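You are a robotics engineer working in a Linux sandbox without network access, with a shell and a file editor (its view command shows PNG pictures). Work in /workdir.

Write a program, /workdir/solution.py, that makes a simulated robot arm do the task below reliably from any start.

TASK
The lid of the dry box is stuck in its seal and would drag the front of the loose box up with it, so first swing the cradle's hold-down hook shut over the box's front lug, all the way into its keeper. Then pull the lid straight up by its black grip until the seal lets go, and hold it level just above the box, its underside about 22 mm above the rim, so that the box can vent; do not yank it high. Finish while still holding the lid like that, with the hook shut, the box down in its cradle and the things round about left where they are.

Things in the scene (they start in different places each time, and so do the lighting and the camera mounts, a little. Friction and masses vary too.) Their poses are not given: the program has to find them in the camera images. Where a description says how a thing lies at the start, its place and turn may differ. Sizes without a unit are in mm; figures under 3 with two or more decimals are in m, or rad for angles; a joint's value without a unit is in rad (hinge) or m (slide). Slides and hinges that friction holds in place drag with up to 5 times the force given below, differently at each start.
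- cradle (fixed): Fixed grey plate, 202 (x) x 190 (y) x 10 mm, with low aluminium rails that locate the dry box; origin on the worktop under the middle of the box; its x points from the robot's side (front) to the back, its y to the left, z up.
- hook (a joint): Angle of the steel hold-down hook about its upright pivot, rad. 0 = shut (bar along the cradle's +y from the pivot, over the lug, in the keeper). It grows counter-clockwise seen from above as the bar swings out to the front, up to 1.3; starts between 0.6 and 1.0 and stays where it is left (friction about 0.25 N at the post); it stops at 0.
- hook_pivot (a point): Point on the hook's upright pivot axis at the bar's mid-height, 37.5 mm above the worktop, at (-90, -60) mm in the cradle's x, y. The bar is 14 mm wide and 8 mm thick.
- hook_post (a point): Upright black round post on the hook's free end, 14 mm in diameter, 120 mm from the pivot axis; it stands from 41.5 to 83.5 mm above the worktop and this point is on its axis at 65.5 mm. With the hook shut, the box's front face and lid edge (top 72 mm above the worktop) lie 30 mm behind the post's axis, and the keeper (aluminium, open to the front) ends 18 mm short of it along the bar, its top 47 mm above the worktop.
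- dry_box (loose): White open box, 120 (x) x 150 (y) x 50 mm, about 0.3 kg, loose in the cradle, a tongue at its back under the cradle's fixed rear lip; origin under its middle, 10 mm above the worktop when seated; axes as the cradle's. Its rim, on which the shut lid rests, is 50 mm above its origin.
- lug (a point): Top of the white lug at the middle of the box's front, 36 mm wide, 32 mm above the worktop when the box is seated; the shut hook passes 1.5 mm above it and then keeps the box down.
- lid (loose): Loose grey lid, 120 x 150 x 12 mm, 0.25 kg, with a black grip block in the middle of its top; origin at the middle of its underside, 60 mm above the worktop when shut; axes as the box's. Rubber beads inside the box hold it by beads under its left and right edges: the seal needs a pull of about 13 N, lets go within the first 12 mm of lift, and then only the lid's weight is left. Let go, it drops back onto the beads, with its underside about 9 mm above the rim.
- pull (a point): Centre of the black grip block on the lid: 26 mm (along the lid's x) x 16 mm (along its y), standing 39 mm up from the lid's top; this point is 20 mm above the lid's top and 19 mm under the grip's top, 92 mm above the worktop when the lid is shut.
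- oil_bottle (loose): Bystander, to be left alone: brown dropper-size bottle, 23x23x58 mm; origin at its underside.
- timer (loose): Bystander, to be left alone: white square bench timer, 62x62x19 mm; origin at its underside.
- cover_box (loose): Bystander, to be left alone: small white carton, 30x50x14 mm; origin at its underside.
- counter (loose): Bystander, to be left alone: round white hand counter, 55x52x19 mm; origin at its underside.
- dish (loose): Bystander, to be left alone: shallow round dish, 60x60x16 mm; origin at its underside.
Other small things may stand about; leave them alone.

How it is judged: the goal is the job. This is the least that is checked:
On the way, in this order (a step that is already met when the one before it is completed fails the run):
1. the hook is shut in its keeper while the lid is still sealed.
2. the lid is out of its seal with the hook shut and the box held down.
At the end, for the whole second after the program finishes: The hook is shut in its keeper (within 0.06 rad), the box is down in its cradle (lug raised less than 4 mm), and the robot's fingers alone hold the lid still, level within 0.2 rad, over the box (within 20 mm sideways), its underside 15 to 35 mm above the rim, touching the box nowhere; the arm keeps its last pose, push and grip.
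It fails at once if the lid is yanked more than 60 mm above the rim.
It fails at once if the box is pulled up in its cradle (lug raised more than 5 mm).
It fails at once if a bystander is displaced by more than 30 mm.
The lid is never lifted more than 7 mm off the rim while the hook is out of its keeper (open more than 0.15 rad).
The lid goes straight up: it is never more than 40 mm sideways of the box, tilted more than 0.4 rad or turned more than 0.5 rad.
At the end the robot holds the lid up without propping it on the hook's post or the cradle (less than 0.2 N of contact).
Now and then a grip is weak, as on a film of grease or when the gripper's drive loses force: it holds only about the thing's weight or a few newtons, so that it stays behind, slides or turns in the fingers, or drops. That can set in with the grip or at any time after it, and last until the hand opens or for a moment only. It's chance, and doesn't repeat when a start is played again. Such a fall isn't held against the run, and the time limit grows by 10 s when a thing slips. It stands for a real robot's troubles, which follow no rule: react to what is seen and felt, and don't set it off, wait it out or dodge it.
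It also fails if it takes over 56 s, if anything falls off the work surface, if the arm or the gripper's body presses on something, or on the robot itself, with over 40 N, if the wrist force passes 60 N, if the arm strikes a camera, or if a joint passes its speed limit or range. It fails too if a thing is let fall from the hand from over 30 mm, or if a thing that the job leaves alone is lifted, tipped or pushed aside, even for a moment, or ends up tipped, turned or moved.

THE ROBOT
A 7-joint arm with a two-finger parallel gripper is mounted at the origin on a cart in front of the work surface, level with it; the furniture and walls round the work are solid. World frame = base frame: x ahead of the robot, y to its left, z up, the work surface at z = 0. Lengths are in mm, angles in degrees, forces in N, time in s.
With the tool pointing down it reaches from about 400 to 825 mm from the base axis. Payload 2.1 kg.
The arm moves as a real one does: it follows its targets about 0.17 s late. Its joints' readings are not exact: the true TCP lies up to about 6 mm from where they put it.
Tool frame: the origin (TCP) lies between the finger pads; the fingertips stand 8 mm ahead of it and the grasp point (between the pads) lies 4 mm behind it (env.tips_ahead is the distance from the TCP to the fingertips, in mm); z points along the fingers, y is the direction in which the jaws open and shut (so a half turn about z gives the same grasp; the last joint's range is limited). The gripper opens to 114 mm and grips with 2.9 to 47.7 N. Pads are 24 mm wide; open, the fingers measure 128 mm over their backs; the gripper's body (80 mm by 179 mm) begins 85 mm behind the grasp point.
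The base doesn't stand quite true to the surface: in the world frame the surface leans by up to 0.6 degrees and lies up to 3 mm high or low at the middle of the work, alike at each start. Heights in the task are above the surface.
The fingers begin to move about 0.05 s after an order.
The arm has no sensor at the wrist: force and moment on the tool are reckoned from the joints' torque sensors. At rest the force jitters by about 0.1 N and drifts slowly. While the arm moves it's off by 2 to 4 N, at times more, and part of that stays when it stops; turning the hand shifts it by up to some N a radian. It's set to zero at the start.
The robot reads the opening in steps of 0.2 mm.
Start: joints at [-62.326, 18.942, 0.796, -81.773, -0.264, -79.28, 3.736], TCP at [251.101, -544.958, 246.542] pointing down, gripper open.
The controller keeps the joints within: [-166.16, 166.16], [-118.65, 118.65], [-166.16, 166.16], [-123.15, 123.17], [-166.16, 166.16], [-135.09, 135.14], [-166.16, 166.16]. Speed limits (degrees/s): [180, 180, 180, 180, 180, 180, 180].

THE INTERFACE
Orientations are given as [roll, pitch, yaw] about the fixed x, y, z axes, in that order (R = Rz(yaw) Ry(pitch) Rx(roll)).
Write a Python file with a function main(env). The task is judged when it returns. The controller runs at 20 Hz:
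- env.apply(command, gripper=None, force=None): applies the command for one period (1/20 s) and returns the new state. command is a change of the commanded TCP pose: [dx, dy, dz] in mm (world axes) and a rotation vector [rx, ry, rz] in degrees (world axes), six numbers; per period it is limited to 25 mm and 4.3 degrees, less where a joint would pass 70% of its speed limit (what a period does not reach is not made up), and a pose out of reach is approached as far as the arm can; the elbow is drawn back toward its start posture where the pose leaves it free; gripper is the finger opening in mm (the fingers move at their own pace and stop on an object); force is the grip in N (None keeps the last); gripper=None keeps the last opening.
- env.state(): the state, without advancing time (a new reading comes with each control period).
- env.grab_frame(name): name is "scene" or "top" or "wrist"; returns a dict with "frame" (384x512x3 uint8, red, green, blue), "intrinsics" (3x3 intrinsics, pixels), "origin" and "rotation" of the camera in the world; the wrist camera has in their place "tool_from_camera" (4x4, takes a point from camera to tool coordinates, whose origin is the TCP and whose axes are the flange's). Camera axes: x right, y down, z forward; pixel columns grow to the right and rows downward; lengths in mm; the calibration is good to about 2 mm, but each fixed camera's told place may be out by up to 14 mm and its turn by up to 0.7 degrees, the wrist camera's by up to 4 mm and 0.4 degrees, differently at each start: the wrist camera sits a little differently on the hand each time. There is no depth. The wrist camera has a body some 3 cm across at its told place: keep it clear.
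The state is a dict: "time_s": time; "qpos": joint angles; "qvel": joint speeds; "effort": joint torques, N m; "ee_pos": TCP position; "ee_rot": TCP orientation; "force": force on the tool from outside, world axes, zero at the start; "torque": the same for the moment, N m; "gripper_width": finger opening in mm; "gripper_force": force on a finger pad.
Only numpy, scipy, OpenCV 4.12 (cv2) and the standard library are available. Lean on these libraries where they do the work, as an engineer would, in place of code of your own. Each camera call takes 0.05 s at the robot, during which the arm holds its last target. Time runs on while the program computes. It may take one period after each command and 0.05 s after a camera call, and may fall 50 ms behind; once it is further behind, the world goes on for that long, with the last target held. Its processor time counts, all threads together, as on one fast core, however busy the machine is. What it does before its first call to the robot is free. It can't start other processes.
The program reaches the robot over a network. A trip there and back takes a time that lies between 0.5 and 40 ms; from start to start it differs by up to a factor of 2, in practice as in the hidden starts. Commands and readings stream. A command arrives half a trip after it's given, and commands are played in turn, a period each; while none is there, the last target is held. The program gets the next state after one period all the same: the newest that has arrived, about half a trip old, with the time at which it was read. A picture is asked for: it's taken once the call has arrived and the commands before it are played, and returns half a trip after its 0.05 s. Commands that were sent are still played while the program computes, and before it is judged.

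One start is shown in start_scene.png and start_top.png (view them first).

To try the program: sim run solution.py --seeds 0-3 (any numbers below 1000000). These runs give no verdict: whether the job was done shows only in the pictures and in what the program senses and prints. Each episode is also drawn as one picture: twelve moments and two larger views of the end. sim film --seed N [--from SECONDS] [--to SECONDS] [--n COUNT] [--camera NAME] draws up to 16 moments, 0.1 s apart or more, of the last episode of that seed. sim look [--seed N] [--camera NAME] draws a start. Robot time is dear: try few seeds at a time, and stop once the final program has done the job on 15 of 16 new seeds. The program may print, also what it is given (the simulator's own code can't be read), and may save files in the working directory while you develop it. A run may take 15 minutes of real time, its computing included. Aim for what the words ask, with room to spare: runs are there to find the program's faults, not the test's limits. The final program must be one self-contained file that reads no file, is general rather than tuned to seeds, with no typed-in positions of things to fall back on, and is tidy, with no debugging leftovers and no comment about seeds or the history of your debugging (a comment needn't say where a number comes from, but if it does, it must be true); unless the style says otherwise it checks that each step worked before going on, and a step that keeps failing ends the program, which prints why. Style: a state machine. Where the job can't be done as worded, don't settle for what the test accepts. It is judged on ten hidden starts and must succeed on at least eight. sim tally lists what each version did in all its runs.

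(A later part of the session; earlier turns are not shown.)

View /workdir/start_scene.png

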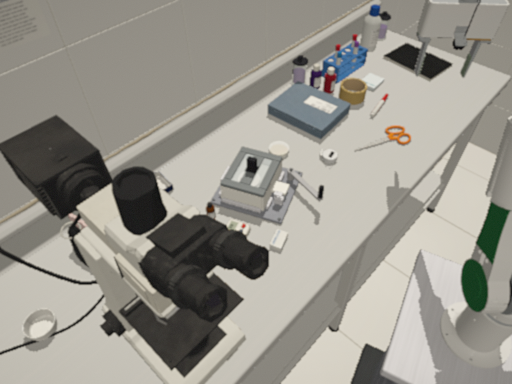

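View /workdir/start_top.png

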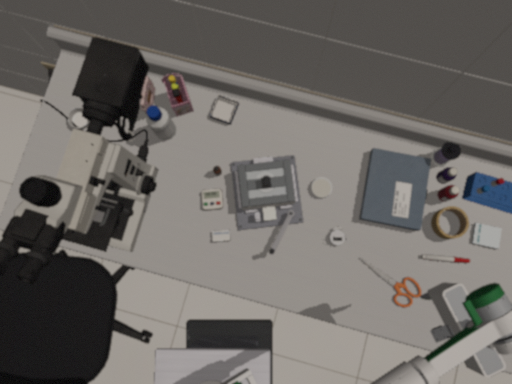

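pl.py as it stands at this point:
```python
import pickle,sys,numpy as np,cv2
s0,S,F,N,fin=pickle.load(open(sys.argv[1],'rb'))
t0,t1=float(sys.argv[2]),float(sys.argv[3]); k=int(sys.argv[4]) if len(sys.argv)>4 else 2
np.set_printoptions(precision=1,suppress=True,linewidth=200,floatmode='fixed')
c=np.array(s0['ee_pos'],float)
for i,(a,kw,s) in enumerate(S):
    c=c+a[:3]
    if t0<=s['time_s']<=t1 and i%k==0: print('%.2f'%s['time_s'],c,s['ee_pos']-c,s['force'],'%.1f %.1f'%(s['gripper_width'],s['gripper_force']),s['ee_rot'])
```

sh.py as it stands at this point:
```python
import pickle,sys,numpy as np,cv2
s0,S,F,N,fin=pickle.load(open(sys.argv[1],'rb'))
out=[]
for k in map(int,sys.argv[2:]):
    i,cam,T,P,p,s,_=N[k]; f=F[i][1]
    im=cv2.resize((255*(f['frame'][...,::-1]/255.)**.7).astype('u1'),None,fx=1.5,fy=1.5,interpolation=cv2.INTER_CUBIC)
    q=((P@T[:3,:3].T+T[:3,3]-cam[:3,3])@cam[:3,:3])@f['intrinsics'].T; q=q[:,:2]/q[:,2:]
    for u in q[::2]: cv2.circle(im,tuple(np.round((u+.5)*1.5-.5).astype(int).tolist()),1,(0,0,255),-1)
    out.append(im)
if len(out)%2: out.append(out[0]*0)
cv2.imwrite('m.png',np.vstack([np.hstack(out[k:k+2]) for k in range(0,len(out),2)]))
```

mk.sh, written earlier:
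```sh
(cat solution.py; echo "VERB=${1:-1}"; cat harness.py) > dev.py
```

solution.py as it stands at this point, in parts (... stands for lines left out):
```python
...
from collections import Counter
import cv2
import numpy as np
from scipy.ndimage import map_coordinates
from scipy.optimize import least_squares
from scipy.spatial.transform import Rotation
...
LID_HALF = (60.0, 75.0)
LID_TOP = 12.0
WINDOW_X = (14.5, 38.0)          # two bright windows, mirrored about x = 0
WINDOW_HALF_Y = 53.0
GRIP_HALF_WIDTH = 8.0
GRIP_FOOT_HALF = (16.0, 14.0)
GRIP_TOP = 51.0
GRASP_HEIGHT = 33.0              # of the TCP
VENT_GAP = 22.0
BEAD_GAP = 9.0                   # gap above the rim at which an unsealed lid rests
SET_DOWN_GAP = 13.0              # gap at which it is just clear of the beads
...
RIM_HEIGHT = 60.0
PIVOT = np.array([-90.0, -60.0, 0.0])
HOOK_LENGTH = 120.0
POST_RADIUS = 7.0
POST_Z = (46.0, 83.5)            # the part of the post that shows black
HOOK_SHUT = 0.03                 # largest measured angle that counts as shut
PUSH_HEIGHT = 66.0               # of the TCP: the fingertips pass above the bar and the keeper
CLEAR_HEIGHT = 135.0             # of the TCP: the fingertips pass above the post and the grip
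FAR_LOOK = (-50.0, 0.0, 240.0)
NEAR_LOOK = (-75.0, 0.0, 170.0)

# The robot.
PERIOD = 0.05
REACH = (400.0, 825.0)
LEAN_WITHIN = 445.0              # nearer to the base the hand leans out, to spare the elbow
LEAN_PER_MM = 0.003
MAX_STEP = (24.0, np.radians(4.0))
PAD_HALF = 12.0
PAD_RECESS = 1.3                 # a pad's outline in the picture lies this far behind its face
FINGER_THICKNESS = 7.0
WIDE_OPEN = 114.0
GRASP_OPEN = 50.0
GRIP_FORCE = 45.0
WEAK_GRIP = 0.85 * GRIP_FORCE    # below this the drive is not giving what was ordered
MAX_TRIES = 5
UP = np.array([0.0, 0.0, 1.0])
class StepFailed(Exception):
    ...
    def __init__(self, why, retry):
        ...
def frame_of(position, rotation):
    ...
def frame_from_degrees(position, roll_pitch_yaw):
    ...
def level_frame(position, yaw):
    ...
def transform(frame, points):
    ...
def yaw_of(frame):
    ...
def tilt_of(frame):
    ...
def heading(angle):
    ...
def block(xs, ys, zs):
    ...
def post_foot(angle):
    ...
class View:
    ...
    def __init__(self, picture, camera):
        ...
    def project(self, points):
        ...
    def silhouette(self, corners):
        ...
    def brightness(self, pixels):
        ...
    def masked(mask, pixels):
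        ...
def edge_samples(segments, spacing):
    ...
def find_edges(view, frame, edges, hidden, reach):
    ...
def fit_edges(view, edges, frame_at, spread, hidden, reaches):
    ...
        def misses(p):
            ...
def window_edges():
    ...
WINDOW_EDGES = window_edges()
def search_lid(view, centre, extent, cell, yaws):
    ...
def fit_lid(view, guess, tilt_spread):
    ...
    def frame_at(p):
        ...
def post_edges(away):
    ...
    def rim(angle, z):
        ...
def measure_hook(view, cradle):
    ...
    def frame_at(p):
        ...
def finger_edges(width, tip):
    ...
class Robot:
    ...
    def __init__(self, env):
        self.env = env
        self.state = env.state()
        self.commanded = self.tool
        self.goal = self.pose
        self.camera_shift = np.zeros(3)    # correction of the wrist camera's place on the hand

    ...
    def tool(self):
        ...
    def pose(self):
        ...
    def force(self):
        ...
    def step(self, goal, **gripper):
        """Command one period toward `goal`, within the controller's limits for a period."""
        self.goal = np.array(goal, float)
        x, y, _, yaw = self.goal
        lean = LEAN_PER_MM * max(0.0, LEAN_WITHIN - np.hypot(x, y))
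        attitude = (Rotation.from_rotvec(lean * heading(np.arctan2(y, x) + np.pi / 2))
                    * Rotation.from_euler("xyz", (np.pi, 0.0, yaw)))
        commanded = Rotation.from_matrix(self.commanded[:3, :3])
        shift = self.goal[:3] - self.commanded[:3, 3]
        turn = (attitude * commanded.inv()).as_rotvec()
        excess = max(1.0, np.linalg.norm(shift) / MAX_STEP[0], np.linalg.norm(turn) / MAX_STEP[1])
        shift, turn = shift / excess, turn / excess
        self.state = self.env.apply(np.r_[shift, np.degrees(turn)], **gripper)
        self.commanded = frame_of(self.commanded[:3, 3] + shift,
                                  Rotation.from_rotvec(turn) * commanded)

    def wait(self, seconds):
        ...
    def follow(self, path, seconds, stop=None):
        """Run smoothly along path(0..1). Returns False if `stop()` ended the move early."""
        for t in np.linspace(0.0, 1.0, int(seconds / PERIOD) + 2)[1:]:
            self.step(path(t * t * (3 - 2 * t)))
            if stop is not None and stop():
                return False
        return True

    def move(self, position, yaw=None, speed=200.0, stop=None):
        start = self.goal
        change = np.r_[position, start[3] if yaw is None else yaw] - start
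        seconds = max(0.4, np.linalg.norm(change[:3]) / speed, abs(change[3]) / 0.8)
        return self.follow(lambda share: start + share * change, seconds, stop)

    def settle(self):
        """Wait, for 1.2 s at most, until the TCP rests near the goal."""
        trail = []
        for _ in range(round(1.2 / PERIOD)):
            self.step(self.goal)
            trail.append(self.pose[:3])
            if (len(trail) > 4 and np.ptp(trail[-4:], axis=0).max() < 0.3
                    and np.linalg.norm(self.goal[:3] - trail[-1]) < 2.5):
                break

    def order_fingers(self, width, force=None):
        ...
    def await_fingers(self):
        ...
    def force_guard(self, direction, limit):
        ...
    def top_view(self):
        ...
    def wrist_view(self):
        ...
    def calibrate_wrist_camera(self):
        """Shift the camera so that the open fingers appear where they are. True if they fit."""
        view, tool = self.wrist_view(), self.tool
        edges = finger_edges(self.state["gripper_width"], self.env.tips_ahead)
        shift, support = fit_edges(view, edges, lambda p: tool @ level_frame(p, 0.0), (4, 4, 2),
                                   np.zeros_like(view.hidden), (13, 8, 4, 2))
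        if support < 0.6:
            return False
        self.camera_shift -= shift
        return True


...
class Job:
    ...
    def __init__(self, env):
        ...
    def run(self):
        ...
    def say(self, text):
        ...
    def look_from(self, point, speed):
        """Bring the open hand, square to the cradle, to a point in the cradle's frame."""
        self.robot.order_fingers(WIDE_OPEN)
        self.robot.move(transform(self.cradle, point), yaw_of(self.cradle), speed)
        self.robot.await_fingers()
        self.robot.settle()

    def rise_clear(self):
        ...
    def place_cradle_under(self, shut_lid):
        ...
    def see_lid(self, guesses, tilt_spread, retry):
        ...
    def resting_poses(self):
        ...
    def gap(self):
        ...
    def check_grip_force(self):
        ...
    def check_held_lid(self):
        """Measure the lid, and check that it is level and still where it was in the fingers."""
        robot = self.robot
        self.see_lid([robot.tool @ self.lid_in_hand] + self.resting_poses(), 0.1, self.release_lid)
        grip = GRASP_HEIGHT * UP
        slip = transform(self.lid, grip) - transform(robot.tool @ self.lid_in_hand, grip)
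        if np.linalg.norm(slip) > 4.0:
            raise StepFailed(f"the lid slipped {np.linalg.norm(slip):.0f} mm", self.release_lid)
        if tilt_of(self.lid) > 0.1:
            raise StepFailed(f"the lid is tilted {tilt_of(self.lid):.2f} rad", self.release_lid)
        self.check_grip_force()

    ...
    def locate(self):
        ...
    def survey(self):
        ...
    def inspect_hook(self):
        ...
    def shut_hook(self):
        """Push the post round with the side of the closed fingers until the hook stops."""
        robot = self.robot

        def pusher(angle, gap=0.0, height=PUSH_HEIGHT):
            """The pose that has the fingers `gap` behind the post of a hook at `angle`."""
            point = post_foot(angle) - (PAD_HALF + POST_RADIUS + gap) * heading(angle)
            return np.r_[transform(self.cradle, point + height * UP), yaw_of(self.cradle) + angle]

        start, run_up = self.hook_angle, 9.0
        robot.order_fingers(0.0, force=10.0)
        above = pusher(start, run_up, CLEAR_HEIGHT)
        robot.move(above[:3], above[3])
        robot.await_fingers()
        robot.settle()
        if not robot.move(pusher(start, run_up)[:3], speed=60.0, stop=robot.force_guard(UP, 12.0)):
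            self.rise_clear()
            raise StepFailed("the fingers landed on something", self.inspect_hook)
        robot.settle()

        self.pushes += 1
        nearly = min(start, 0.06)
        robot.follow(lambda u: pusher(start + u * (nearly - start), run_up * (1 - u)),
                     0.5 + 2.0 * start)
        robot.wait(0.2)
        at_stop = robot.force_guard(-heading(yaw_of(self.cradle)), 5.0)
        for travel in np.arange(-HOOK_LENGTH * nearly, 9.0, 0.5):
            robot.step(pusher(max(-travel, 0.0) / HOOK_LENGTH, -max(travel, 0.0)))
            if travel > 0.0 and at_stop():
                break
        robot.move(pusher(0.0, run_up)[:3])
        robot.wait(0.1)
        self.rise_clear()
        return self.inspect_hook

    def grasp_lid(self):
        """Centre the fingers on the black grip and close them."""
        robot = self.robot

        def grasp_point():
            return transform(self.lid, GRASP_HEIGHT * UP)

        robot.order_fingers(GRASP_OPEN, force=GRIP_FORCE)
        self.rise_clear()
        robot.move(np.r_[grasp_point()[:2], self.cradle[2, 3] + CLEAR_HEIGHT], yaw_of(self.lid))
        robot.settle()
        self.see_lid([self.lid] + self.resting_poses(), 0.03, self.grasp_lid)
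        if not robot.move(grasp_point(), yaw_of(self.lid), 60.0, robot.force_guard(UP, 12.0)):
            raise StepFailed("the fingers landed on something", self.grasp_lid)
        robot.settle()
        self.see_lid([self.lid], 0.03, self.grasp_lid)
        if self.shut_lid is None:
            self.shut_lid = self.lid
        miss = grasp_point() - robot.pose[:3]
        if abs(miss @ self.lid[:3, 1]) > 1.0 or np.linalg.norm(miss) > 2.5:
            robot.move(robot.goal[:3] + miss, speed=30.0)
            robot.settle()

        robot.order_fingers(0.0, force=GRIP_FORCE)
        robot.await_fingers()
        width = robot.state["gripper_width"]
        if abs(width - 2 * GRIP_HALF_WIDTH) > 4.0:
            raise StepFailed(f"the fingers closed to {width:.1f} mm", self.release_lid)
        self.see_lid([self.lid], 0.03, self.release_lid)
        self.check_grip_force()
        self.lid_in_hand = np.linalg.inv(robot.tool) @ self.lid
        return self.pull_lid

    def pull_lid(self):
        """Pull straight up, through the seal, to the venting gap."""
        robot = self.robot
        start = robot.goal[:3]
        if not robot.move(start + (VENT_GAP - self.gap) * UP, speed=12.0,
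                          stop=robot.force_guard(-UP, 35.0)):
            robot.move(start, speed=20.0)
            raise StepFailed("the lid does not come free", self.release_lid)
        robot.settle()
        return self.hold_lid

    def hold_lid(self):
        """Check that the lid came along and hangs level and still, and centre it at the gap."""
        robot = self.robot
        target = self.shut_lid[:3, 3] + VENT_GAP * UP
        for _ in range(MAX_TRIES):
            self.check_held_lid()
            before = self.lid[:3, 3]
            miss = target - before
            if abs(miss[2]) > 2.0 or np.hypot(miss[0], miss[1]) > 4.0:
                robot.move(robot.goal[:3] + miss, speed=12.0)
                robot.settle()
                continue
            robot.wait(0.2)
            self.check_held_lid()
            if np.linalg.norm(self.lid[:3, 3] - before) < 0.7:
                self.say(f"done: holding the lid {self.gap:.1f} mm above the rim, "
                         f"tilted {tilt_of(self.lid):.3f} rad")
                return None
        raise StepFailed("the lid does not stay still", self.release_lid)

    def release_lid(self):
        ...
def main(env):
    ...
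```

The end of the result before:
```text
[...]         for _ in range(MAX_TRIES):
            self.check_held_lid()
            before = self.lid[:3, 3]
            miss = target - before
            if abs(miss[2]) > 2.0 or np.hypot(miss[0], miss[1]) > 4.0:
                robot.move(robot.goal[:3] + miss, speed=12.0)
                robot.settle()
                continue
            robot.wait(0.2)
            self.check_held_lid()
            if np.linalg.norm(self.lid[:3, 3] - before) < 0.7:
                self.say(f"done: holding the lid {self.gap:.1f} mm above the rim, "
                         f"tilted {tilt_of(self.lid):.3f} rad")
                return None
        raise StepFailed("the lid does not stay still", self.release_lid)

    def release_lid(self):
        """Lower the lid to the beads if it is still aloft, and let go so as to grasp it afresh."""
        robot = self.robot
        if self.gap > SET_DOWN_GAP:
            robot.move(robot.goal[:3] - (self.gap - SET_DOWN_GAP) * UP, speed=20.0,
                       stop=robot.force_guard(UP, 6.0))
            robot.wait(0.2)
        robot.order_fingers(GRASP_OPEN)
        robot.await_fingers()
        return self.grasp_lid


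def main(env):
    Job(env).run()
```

```bash
cd /workdir; python3 - <<'E'
s=open('solution.py').read()
def rep(a,b):
    global s
    assert s.count(a)==1,a
    s=s.replace(a,b)
rep('''        """Run smoothly along path(0..1). Returns False if `stop()` ended the move early."""''','''        """Run smoothly along path(0..1). If `stop()` fires, stay put and return False."""''')
rep("stop():\n                return False","stop():\n                self.step(self.pose)\n                return False")
rep("speed=60.0, stop=robot.force_guard(UP, 12.0)","speed=45.0, stop=robot.force_guard(UP, 10.0)")
rep("yaw_of(self.lid), 60.0, robot.force_guard(UP, 12.0)","yaw_of(self.lid), 45.0, robot.force_guard(UP, 10.0)")
rep("""        start = robot.goal[:3]
        if not robot.move(start + (VENT""","        if not robot.move(robot.goal[:3] + (VENT")
rep("            robot.move(start, speed=20.0)\n","")
open('solution.py','w').write(s)
E
sh mk.sh; cp dev.py inj.py; cat >> inj.py <<'E'
_sh=Job.shut_hook; _hl=Job.hold_lid; _n=Counter()
def shut_hook(self):
    _n['h']+=1
    if _n['h']>1: return _sh(self)
    r=self.robot; f=r.follow
    class Cut(Exception): pass
    def follow(path,seconds,stop=None):
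        if seconds>1.6 and stop is None and r.goal[2]<80:
            f(lambda u:path(.75*u),seconds); raise Cut
        return f(path,seconds,stop)
    r.follow=follow
    try: _sh(self)
    except Cut: r.follow=f; r.wait(.3); self.rise_clear()
    return self.inspect_hook
def hold_lid(self):
    _n['l']+=1
    if _n['l']<=2 and self.robot.state['gripper_force']>40:
        self.say('INJECT drop'); self.robot.order_fingers(19.); self.robot.wait(.5); self.robot.order_fingers(0.); self.robot.wait(.3)
    return _hl(self)
Job.shut_hook=shut_hook; Job.hold_lid=hold_lid
E
sim run inj.py --seeds 4-5
```

```text
seed 4: ran (45.33 s)
  peaks (forces smoothed over 0.04 s; joint_speed as a share of its limit): {'wrist_N': 15.56, 'joint_speed': 0.4}
  printed:
       search 0.82 [ 640.5 -184.    60. ] -12.0
       fit 3 t=0.2 sup 0.84 [-0.59  0.08  3.2 ] [ 251.73 -544.22  243.22] [-179.94   -0.    -65.24]
       fit 3 t=3.5 sup 0.84 [ 0.   -0.02  0.09] [ 590.27 -173.89  240.05] [179.93   0.01 -12.04]
       search 0.86 [ 650.5 -190.    60. ] -15.0
       fit 6 t=3.7 sup 1.00 [ 0.77 -0.53 -3.3 ] [ 651.1  -190.71   56.7 ] [ -0.    -0.   -14.97]
       fit 6 t=5.9 sup 0.94 [0.64 0.01 0.64] [ 651.73 -190.87   57.34] [ -0.     0.   -15.01]
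       fit 2 t=5.9 sup 1.00 [-1.74  0.9 ] [ 468.58 -134.22   -2.66] [0. 0. 0.]
    [  5.9 s] hook at 0.986 rad
       fit 6 t=15.7 sup 0.96 [-0.07  0.07  0.33] [ 651.68 -190.78   57.66] [ -0.01   0.   -14.89]
       fit 2 t=15.7 sup 0.96 [-1.25  0.96] [ 540.82 -104.9    -2.34] [0. 0. 0.]
    [ 15.7 s] hook at 0.330 rad
    [ 15.7 s] inspect_hook: the hook is not shut
       fit 6 t=24.4 sup 0.95 [ 0.02 -0.12 -0.45] [ 651.67 -190.9    57.21] [ -0.02   0.   -15.04]
       fit 2 t=24.4 sup 0.95 [-0.67  0.7 ] [ 579.65 -108.91   -2.79] [0. 0. 0.]
    [ 24.4 s] hook at 0.007 rad
       fit 6 t=25.6 sup 0.86 [-0.04  0.26  1.21] [ 651.7  -190.64   58.42] [ -0.97   0.26 -14.93]
       fit 6 t=27.1 sup 1.00 [ 0.19 -0.06  0.03] [ 651.87 -190.75   58.45] [ -0.19   0.22 -14.98]
       fit 6 t=27.7 sup 0.87 [ 0.02 -0.01  0.2 ] [ 651.89 -190.76   58.65] [  0.18   0.25 -14.97]
    [ 29.8 s] INJECT drop
       fit 6 t=30.9 sup 1.00 [ -0.64  -1.56 -13.29] [ 652.08 -191.44   68.7 ] [ -1.73   0.31 -14.91]
    [ 30.9 s] hold_lid: the lid slipped 13 mm
       fit 6 t=32.8 sup 1.00 [-0.17  0.63 -0.15] [ 652.08 -190.79   68.52] [ -1.58   0.45 -14.93]
       fit 6 t=34.1 sup 0.96 [ 0.21 -0.21  0.04] [ 652.24 -191.05   68.57] [ -1.7    0.33 -14.77]
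       fit 6 t=35.8 sup 1.00 [-0.05  0.66  0.39] [ 652.36 -190.38   68.95] [ -0.99   0.38 -14.86]
    [ 37.1 s] INJECT drop
       fit 6 t=38.1 sup 0.99 [ -1.03   1.27 -12.27] [ 652.82 -189.02   69.63] [  0.38   0.24 -14.71]
    [ 38.1 s] hold_lid: the lid slipped 12 mm
       fit 6 t=40.1 sup 1.00 [-0.1  -0.05 -0.12] [ 652.71 -189.04   69.51] [  0.6    0.48 -14.79]
       fit 6 t=41.5 sup 0.96 [ 0.22 -0.01 -0.09] [ 652.92 -189.1    69.42] [  0.64   0.2  -14.84]
       fit 6 t=42.1 sup 0.96 [-0.02 -0.22  0.3 ] [ 652.85 -189.31   69.72] [  0.35   0.28 -14.73]
       fit 6 t=43.5 sup 0.95 [ 0.08 -0.01  0.07] [ 652.58 -189.57   80.25] [  0.22   0.33 -14.67]
       fit 6 t=43.9 sup 0.95 [-0.01 -0.05 -0.05] [ 652.65 -189.54   80.32] [  0.21   0.3  -14.67]
    [ 43.9 s] done: holding the lid 21.9 mm above the rim, tilted 0.006 rad
       start [ 252.37 -544.58  246.39] [ 346.78 -441.95  245.43] q4 min -113.9 q7 -56.0 7.0
       log d/r_218030351.pkl
seed 5: ran (42.73 s)
  peaks (forces smoothed over 0.04 s; joint_speed as a share of its limit): {'wrist_N': 14.63, 'joint_speed': 0.39}
  printed:
       search 0.82 [ 612.5 -180.    60. ] -6.0
       fit 3 t=0.2 sup 0.93 [1.61 0.85 2.54] [ 251.96 -546.56  243.87] [-179.94   -0.    -65.24]
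       fit 3 t=3.4 sup 0.93 [-0.08 -0.01 -0.  ] [ 561.31 -175.07  240.16] [179.93   0.02  -6.04]
       search 0.78 [ 614.5 -182.    60. ] -9.0
       fit 6 t=3.6 sup 0.96 [-0.31  0.74 -1.95] [ 614.31 -181.22   58.05] [-0.    0.   -8.38]
       fit 6 t=5.7 sup 0.82 [ 0.46 -0.21 -0.08] [ 614.73 -181.49   57.98] [-0.01  0.01 -8.34]
       fit 2 t=5.7 sup 0.95 [-1.61  0.53] [ 442.32 -132.08   -2.02] [0. 0. 0.]
    [  5.7 s] hook at 0.808 rad
       fit 6 t=14.3 sup 0.99 [-0.    0.05  0.57] [ 614.74 -181.43   58.55] [-0.03  0.01 -8.25]
       fit 2 t=14.3 sup 0.93 [-0.78  0.62] [ 501.19 -108.23   -1.45] [0. 0. 0.]
    [ 14.3 s] hook at 0.276 rad
    [ 14.3 s] inspect_hook: the hook is not shut
       fit 6 t=22.9 sup 0.89 [ 0.   -0.07 -0.05] [ 614.73 -181.51   58.5 ] [-0.04  0.01 -8.34]
       fit 2 t=22.9 sup 1.00 [-0.42  0.54] [ 533.97 -108.54   -1.5 ] [0. 0. 0.]
    [ 22.9 s] hook at 0.004 rad
       fit 6 t=24.1 sup 1.00 [0.26 0.82 0.8 ] [ 615.11 -180.73   59.3 ] [-0.12  0.3  -8.37]
       fit 6 t=25.6 sup 1.00 [ 0.04 -0.03 -0.16] [ 615.14 -180.76   59.14] [-0.05  0.03 -8.46]
       fit 6 t=26.2 sup 0.99 [ 0.01 -0.35  0.15] [ 615.1  -181.12   59.29] [-0.47  0.12 -8.43]
    [ 28.3 s] INJECT drop
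       fit 6 t=29.3 sup 0.97 [ -0.79  -1.37 -13.31] [ 615.15 -182.06   69.27] [-2.19  0.13 -8.39]
    [ 29.3 s] hold_lid: the lid slipped 13 mm
       fit 6 t=31.2 sup 0.98 [-0.    0.37  0.22] [ 615.2  -181.68   69.48] [-1.98  0.23 -8.26]
       fit 6 t=32.5 sup 0.99 [-0.01  0.06 -0.24] [ 615.2  -181.63   69.24] [-1.69  0.13 -8.45]
       fit 6 t=33.1 sup 1.00 [-0.02 -0.11  0.23] [ 615.16 -181.72   69.48] [-1.36  0.12 -8.43]
    [ 34.5 s] INJECT drop
       fit 6 t=35.5 sup 0.97 [ -0.63  -3.78 -15.88] [ 614.68 -183.31   66.66] [-6.03  0.07 -8.34]
    [ 35.5 s] hold_lid: the lid slipped 16 mm
       fit 6 t=37.4 sup 0.98 [-0.18  0.34 -0.3 ] [ 614.55 -182.98   66.32] [-5.23  0.35 -8.49]
       fit 6 t=38.7 sup 1.00 [-0.   -0.02 -0.16] [ 614.54 -183.01   66.16] [-5.18  0.31 -8.58]
       fit 6 t=39.4 sup 1.00 [ 0.17 -0.73  0.75] [ 614.62 -183.69   66.97] [-5.54  0.02 -8.33]
       fit 6 t=41.0 sup 0.99 [ 0.25  2.44 -0.29] [ 614.76 -182.14   80.03] [-2.51 -0.26 -8.62]
       fit 6 t=41.3 sup 0.99 [ 0.11  2.11 -0.37] [ 614.91 -181.8    80.09] [-2.49 -0.23 -8.57]
    [ 41.3 s] done: holding the lid 21.0 mm above the rim, tilted 0.044 rad
       start [ 252.36 -544.56  246.38] [ 350.15 -428.86  245.28] q4 min -117.3 q7 -53.0 4.0
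       log d/r_218022022.pkl
seed 4 drawn, picture: /workdir/pics/film_10_4.png
seed 5 drawn, picture: /workdir/pics/film_10_5.png
2 run
```

```bash
cd /workdir; python3 pl.py d/r_218022022.pkl 38.6 42 2; python3 sh.py d/r_218022022.pkl 3 20 21 22; cp m.png m1.png;  python3 sh.py d/r_218030351.pkl 9 4; python3 -c "
import cv2,numpy as np
cv2.imwrite('m.png',np.vstack([cv2.imread('m1.png'),cv2.imread('m.png')]))"
```

View /workdir/m.png

```text
38.62 [ 615.2 -180.0   99.2] [-1.1 -0.3  0.3] [-1.8 -3.6  0.1] 50.0 0.0 [179.9  -0.0  -8.5]
38.78 [ 615.2 -180.0   99.2] [-1.2 -0.4  0.2] [-1.7 -3.7 -0.1] 50.0 0.0 [179.9  -0.0  -8.5]
38.88 [ 615.2 -180.0   99.2] [-1.2 -0.4  0.2] [-1.9 -3.6  0.0] 43.7 0.0 [179.9  -0.0  -8.5]
38.98 [ 615.2 -180.0   99.2] [-1.2 -0.4  0.2] [-1.8 -3.6 -0.1] 31.0 0.0 [179.9  -0.0  -8.5]
39.08 [ 615.2 -180.0   99.2] [-1.1  0.7  0.1] [-0.6  1.5  1.2] 17.7 18.3 [-179.9   -0.0   -8.3]
39.18 [ 615.2 -180.0   99.2] [-1.1  0.3  0.6] [-1.5 -2.8  2.9] 17.1 43.2 [179.7   0.0  -8.3]
39.35 [ 615.2 -180.0   99.2] [-1.2 -0.1  0.6] [-2.0 -2.8  4.3] 17.1 43.2 [179.7   0.0  -8.3]
39.45 [ 615.2 -180.0   99.5] [-1.1 -0.0  0.3] [-1.7 -2.7  3.5] 16.9 43.1 [179.6   0.0  -8.3]
39.55 [ 615.2 -180.0  100.2] [-1.2 -0.1 -0.5] [-1.6 -2.8  3.7] 16.9 43.1 [179.6   0.1  -8.3]
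39.65 [ 615.2 -180.0  101.4] [-1.2 -0.1 -1.6] [-1.6 -2.8  3.7] 16.9 43.1 [179.6   0.1  -8.3]
39.75 [ 615.2 -180.0  102.9] [-1.2  0.1 -3.1] [-1.8 -3.0  4.0] 17.1 43.2 [179.7   0.1  -8.3]
39.85 [ 615.2 -180.0  104.5] [-1.2  0.3 -4.7] [ 0.1 -3.3  2.3] 17.1 43.3 [179.8   0.1  -8.2]
39.95 [ 615.2 -180.0  106.3] [-1.4  0.2 -6.1] [ 1.2 -3.8 -0.8] 16.9 43.1 [179.9   0.1  -8.1]
40.05 [ 615.2 -180.0  108.0] [-2.7 -0.6 -6.6] [ 0.4 -3.8 -2.3] 16.9 42.6 [179.9   0.3  -8.2]
40.15 [ 615.2 -180.0  109.7] [-3.9 -1.9 -5.2] [-0.8 -4.4 -2.1] 16.1 43.5 [179.9   0.4  -8.5]
40.25 [ 615.2 -180.0  111.1] [-4.0  0.5 -5.1] [-1.9 -3.6 -2.6] 16.1 43.4 [-179.7    0.4   -8.8]
40.35 [ 615.2 -180.0  112.3] [-2.9  0.8 -3.9] [-2.0 -3.7 -1.9] 16.1 43.4 [-179.8    0.2   -8.7]
40.45 [ 615.2 -180.0  113.1] [-2.4 -0.0 -2.5] [-2.0 -3.5 -2.4] 16.1 43.4 [-179.9    0.1   -8.7]
40.55 [ 615.2 -180.0  113.4] [-2.3 -1.4 -1.3] [-1.1 -2.4 -2.7] 16.1 43.4 [-180.0    0.1   -8.7]
40.65 [ 615.2 -180.0  113.4] [-2.0 -1.4 -0.5] [-1.3 -2.5 -2.6] 16.1 43.4 [-180.0    0.0   -8.7]
40.75 [ 615.2 -180.0  113.4] [-1.8 -1.2 -0.1] [-1.6 -2.7 -2.1] 16.1 43.4 [180.0   0.0  -8.7]
40.85 [ 615.2 -180.0  113.4] [-1.7 -1.0  0.0] [-1.7 -2.9 -2.0] 16.1 43.4 [180.0   0.0  -8.6]
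41.02 [ 615.2 -180.0  113.4] [-1.4 -0.5  0.1] [-1.9 -3.4 -1.6] 16.1 43.4 [180.0   0.0  -8.6]
41.12 [ 615.2 -180.0  113.4] [-1.3 -0.4  0.1] [-1.8 -3.3 -1.3] 16.1 43.4 [179.9   0.0  -8.6]
41.29 [ 615.2 -180.0  113.4] [-1.3 -0.3  0.1] [-1.4 -3.2 -1.4] 16.1 43.4 [179.9   0.0  -8.5]
Traceback (most recent call last):
  File "/workdir/sh.py", line 5, in <module>
    i,cam,T,P,p,s,_=N[k]; f=F[i][1]
                    ~^^^
IndexError: list index out of range
```

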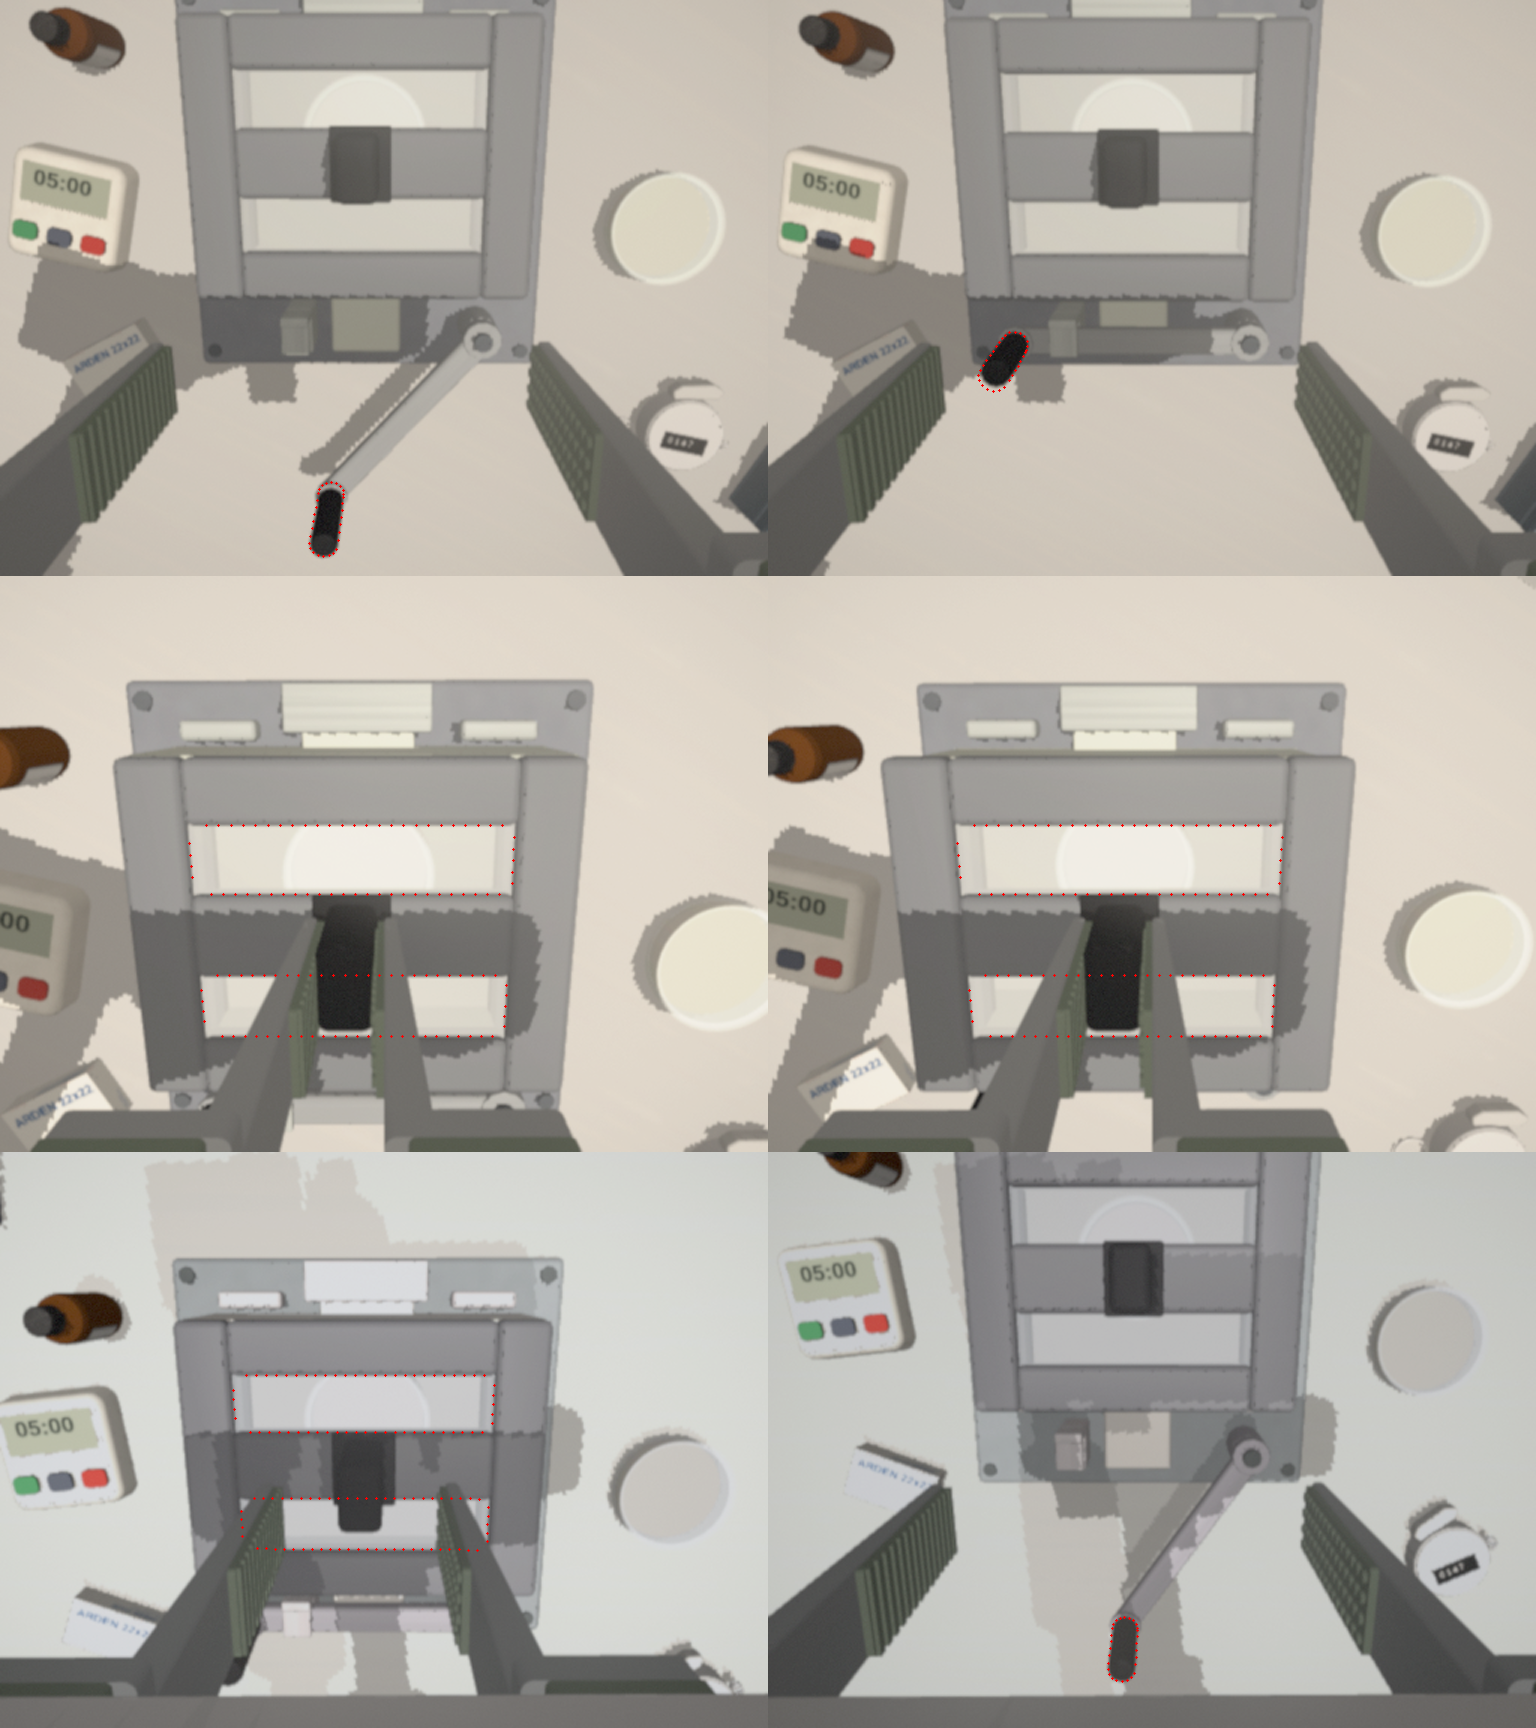

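```bash
cd /workdir; python3 - <<'E'
s=open('solution.py').read()
def rep(a,b):
    global s
    assert s.count(a)==1,a
    s=s.replace(a,b)
rep("NEAR_LOOK = (-75.0, 0.0, 170.0)","NEAR_LOOK = (-80.0, 0.0, 190.0)")
rep("        self.camera_shift = np.zeros(3) ","        self.cant = np.zeros(3)            # extra tilt of the hand, a rotation vector in the world\n        self.camera_shift = np.zeros(3) ")
rep("Rotation.from_rotvec(lean * heading(np.arctan2(y, x) + np.pi / 2))","Rotation.from_rotvec(self.cant + lean * heading(np.arctan2(y, x) + np.pi / 2))")
rep("    def settle(self):",'''    def set_cant(self, cant):
        """Tilt the hand about the TCP."""
        for between in np.linspace(self.cant, cant, 9)[1:]:
            self.cant = between
            self.step(self.goal)

    def settle(self):''')
rep("if tilt_of(self.lid) > 0.1:","if tilt_of(self.lid) > 0.15:")
rep("Measure the lid, and check that it is level and still where it was in the fingers.","Measure the lid, and check that it has not slid or swung in the fingers.")
rep("Check that the lid came along and hangs level and still, and centre it at the gap.","Check that the lid came along, level it, centre it at the gap and see that it stays.")
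rep("""            if abs(miss[2]) > 2.0 or np.hypot(miss[0], miss[1]) > 4.0:
                robot.move(robot.goal[:3] + miss, speed=12.0)
                robot.settle()
                continue
            robot.wait(0.2)
            self.check_held_lid()
            if np.linalg.norm(self.lid[:3, 3] - before) < 0.7:
                self.say(f"done: holding the lid {self.gap:.1f} mm above the rim, "
                         f"tilted {tilt_of(self.lid):.3f} rad")
                return None
""","""            if tilt_of(self.lid) > 0.03:
                robot.set_cant(robot.cant + np.cross(self.lid[:3, 2], UP))
            elif abs(miss[2]) > 2.0 or np.hypot(miss[0], miss[1]) > 4.0:
                robot.move(robot.goal[:3] + miss, speed=12.0)
            else:
                robot.wait(0.2)
                self.check_held_lid()
                if np.linalg.norm(self.lid[:3, 3] - before) < 0.7:
                    self.say(f"done: holding the lid {self.gap:.1f} mm above the rim, "
                             f"tilted {tilt_of(self.lid):.3f} rad")
                    return None
            robot.settle()
""")
rep("""        robot.await_fingers()
        return self.grasp_lid""","""        robot.await_fingers()
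        if robot.cant.any():
            robot.set_cant(np.zeros(3))
        return self.grasp_lid""")
open('solution.py','w').write(s)
E
sh mk.sh; cp dev.py inj.py; cat >> inj.py <<'E'
_hl=Job.hold_lid; _n=Counter()
def hold_lid(self):
    if not _n['l'] and self.robot.state['gripper_force']>40:
        _n['l']=1
        self.say('INJECT tilt'); self.robot.set_cant(np.array([.05,.04,0])); self.robot.settle()
    return _hl(self)
Job.hold_lid=hold_lid
E
sim run inj.py --seeds 6
```

```text
seed 6: ran (31.47 s)
  peaks (forces smoothed over 0.04 s; joint_speed as a share of its limit): {'wrist_N': 16.35, 'joint_speed': 0.38}
  printed:
       search 0.85 [604.5 -72.   60. ] -6.0
       fit 3 t=0.2 sup 0.86 [-1.56  1.16 -2.73] [ 250.34 -543.81  249.14] [-179.94   -0.    -65.24]
       fit 3 t=3.7 sup 0.86 [-0.01 -0.04  0.19] [553.45 -67.05 239.95] [179.93   0.01  -6.04]
       search 0.85 [602.5 -72.   60. ] -6.0
       fit 6 t=3.9 sup 0.95 [-0.4  -0.43 -4.7 ] [602.06 -72.39  55.3 ] [-0.    0.   -5.09]
       fit 6 t=5.0 sup 0.74 [ 0.76 -0.32  0.37] [602.78 -72.78  55.66] [-0.    0.   -5.01]
       fit 2 t=5.0 sup 1.00 [-1.97  0.86] [430.22 -30.72  -4.34] [0. 0. 0.]
    [  5.0 s] hook at 0.778 rad
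       fit 6 t=15.6 sup 0.83 [-0.27  0.16  0.08] [602.53 -72.59  55.75] [-0.01  0.   -5.05]
       fit 2 t=15.6 sup 1.00 [-0.89  0.79] [517.26  -4.11  -4.25] [0. 0. 0.]
    [ 15.6 s] hook at 0.008 rad
       fit 6 t=16.8 sup 0.76 [0.06 0.34 1.4 ] [602.61 -72.26  57.14] [-0.17  0.24 -5.03]
       fit 6 t=16.8 sup 0.76 [0.06 0.34 1.4 ] [602.61 -72.26  57.14] [-0.17  0.24 -5.04]
       fit 6 t=16.8 sup 0.73 [ 0.04  0.33 -7.54] [602.59 -72.26  57.21] [-0.23  0.34 -5.03]
       fit 6 t=18.3 sup 0.69 [ 0.2  -0.17  0.22] [602.79 -72.45  57.36] [-0.34  0.07 -5.  ]
       fit 6 t=18.9 sup 0.69 [ 0.12 -0.06  0.32] [602.91 -72.52  57.68] [-0.23  0.29 -5.08]
    [ 21.0 s] INJECT tilt
       fit 6 t=22.1 sup 0.69 [ 0.    0.19 -0.03] [601.78 -70.61  79.76] [ 2.5   2.81 -4.88]
       fit 6 t=22.1 sup 0.64 [-5.18 -1.64 13.92] [597.22 -73.77  69.67] [14.99  9.29 -5.95]
       fit 6 t=22.1 sup 0.70 [-3.94  0.33  9.08] [598.63 -71.92  73.83] [ 2.82  8.   -4.77]
    [ 22.1 s] hold_lid: the lid slipped 6 mm
       fit 6 t=25.1 sup 0.84 [ 4.44  0.72 -8.31] [601.96 -71.06  65.02] [ 5.24  0.45 -4.4 ]
       fit 6 t=25.1 sup 0.87 [-0.65  1.51  9.4 ] [602.01 -71.03  65.15] [ 5.59  0.31 -4.52]
       fit 6 t=26.4 sup 0.84 [ 0.2  -0.16  0.12] [602.19 -71.21  65.25] [ 5.61  0.21 -4.55]
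       fit 6 t=27.0 sup 0.86 [ 0.02 -0.22  0.42] [602.19 -71.48  65.64] [ 4.73  0.12 -4.57]
       fit 6 t=28.6 sup 0.82 [ 0.02 -1.67 -0.29] [602.05 -73.03  78.58] [ 2.35  0.14 -4.53]
       fit 6 t=28.6 sup 0.76 [-4.91 -4.16 13.29] [597.27 -76.31  69.03] [ 2.57  8.96 -4.22]
       fit 6 t=28.6 sup 0.83 [-0.43 -0.48 13.82] [602.06 -73.03  78.57] [ 2.32  0.13 -4.53]
       fit 6 t=29.7 sup 0.83 [-0.04 -1.57 -0.39] [602.29 -74.18  78.8 ] [ 0.07 -0.01 -4.54]
       fit 6 t=29.7 sup 0.76 [-3.48  1.73 15.46] [599.21 -70.56  71.2 ] [-9.25  6.03 -2.93]
       fit 6 t=29.7 sup 0.84 [-0.09 -1.6  14.05] [602.29 -74.18  78.8 ] [ 0.06 -0.01 -4.54]
       fit 6 t=30.0 sup 0.81 [-0.04 -1.59 -0.33] [602.21 -74.16  78.76] [ 0.06 -0.02 -4.54]
       fit 6 t=30.0 sup 0.67 [-3.48  1.99 13.15] [599.23 -70.3   68.89] [-7.24  4.23 -3.43]
       fit 6 t=30.0 sup 0.81 [-0.18 -1.59 14.01] [602.2  -74.16  78.76] [ 0.02 -0.01 -4.53]
    [ 30.0 s] done: holding the lid 21.4 mm above the rim, tilted 0.000 rad
       start [ 252.35 -544.58  246.39] [ 324.21 -431.44  245.83] q4 min -117.8 q7 -43.0 8.0
       log d/r_218214520.pkl
seed 6 drawn, picture: /workdir/pics/film_11_6.png
1 run
```

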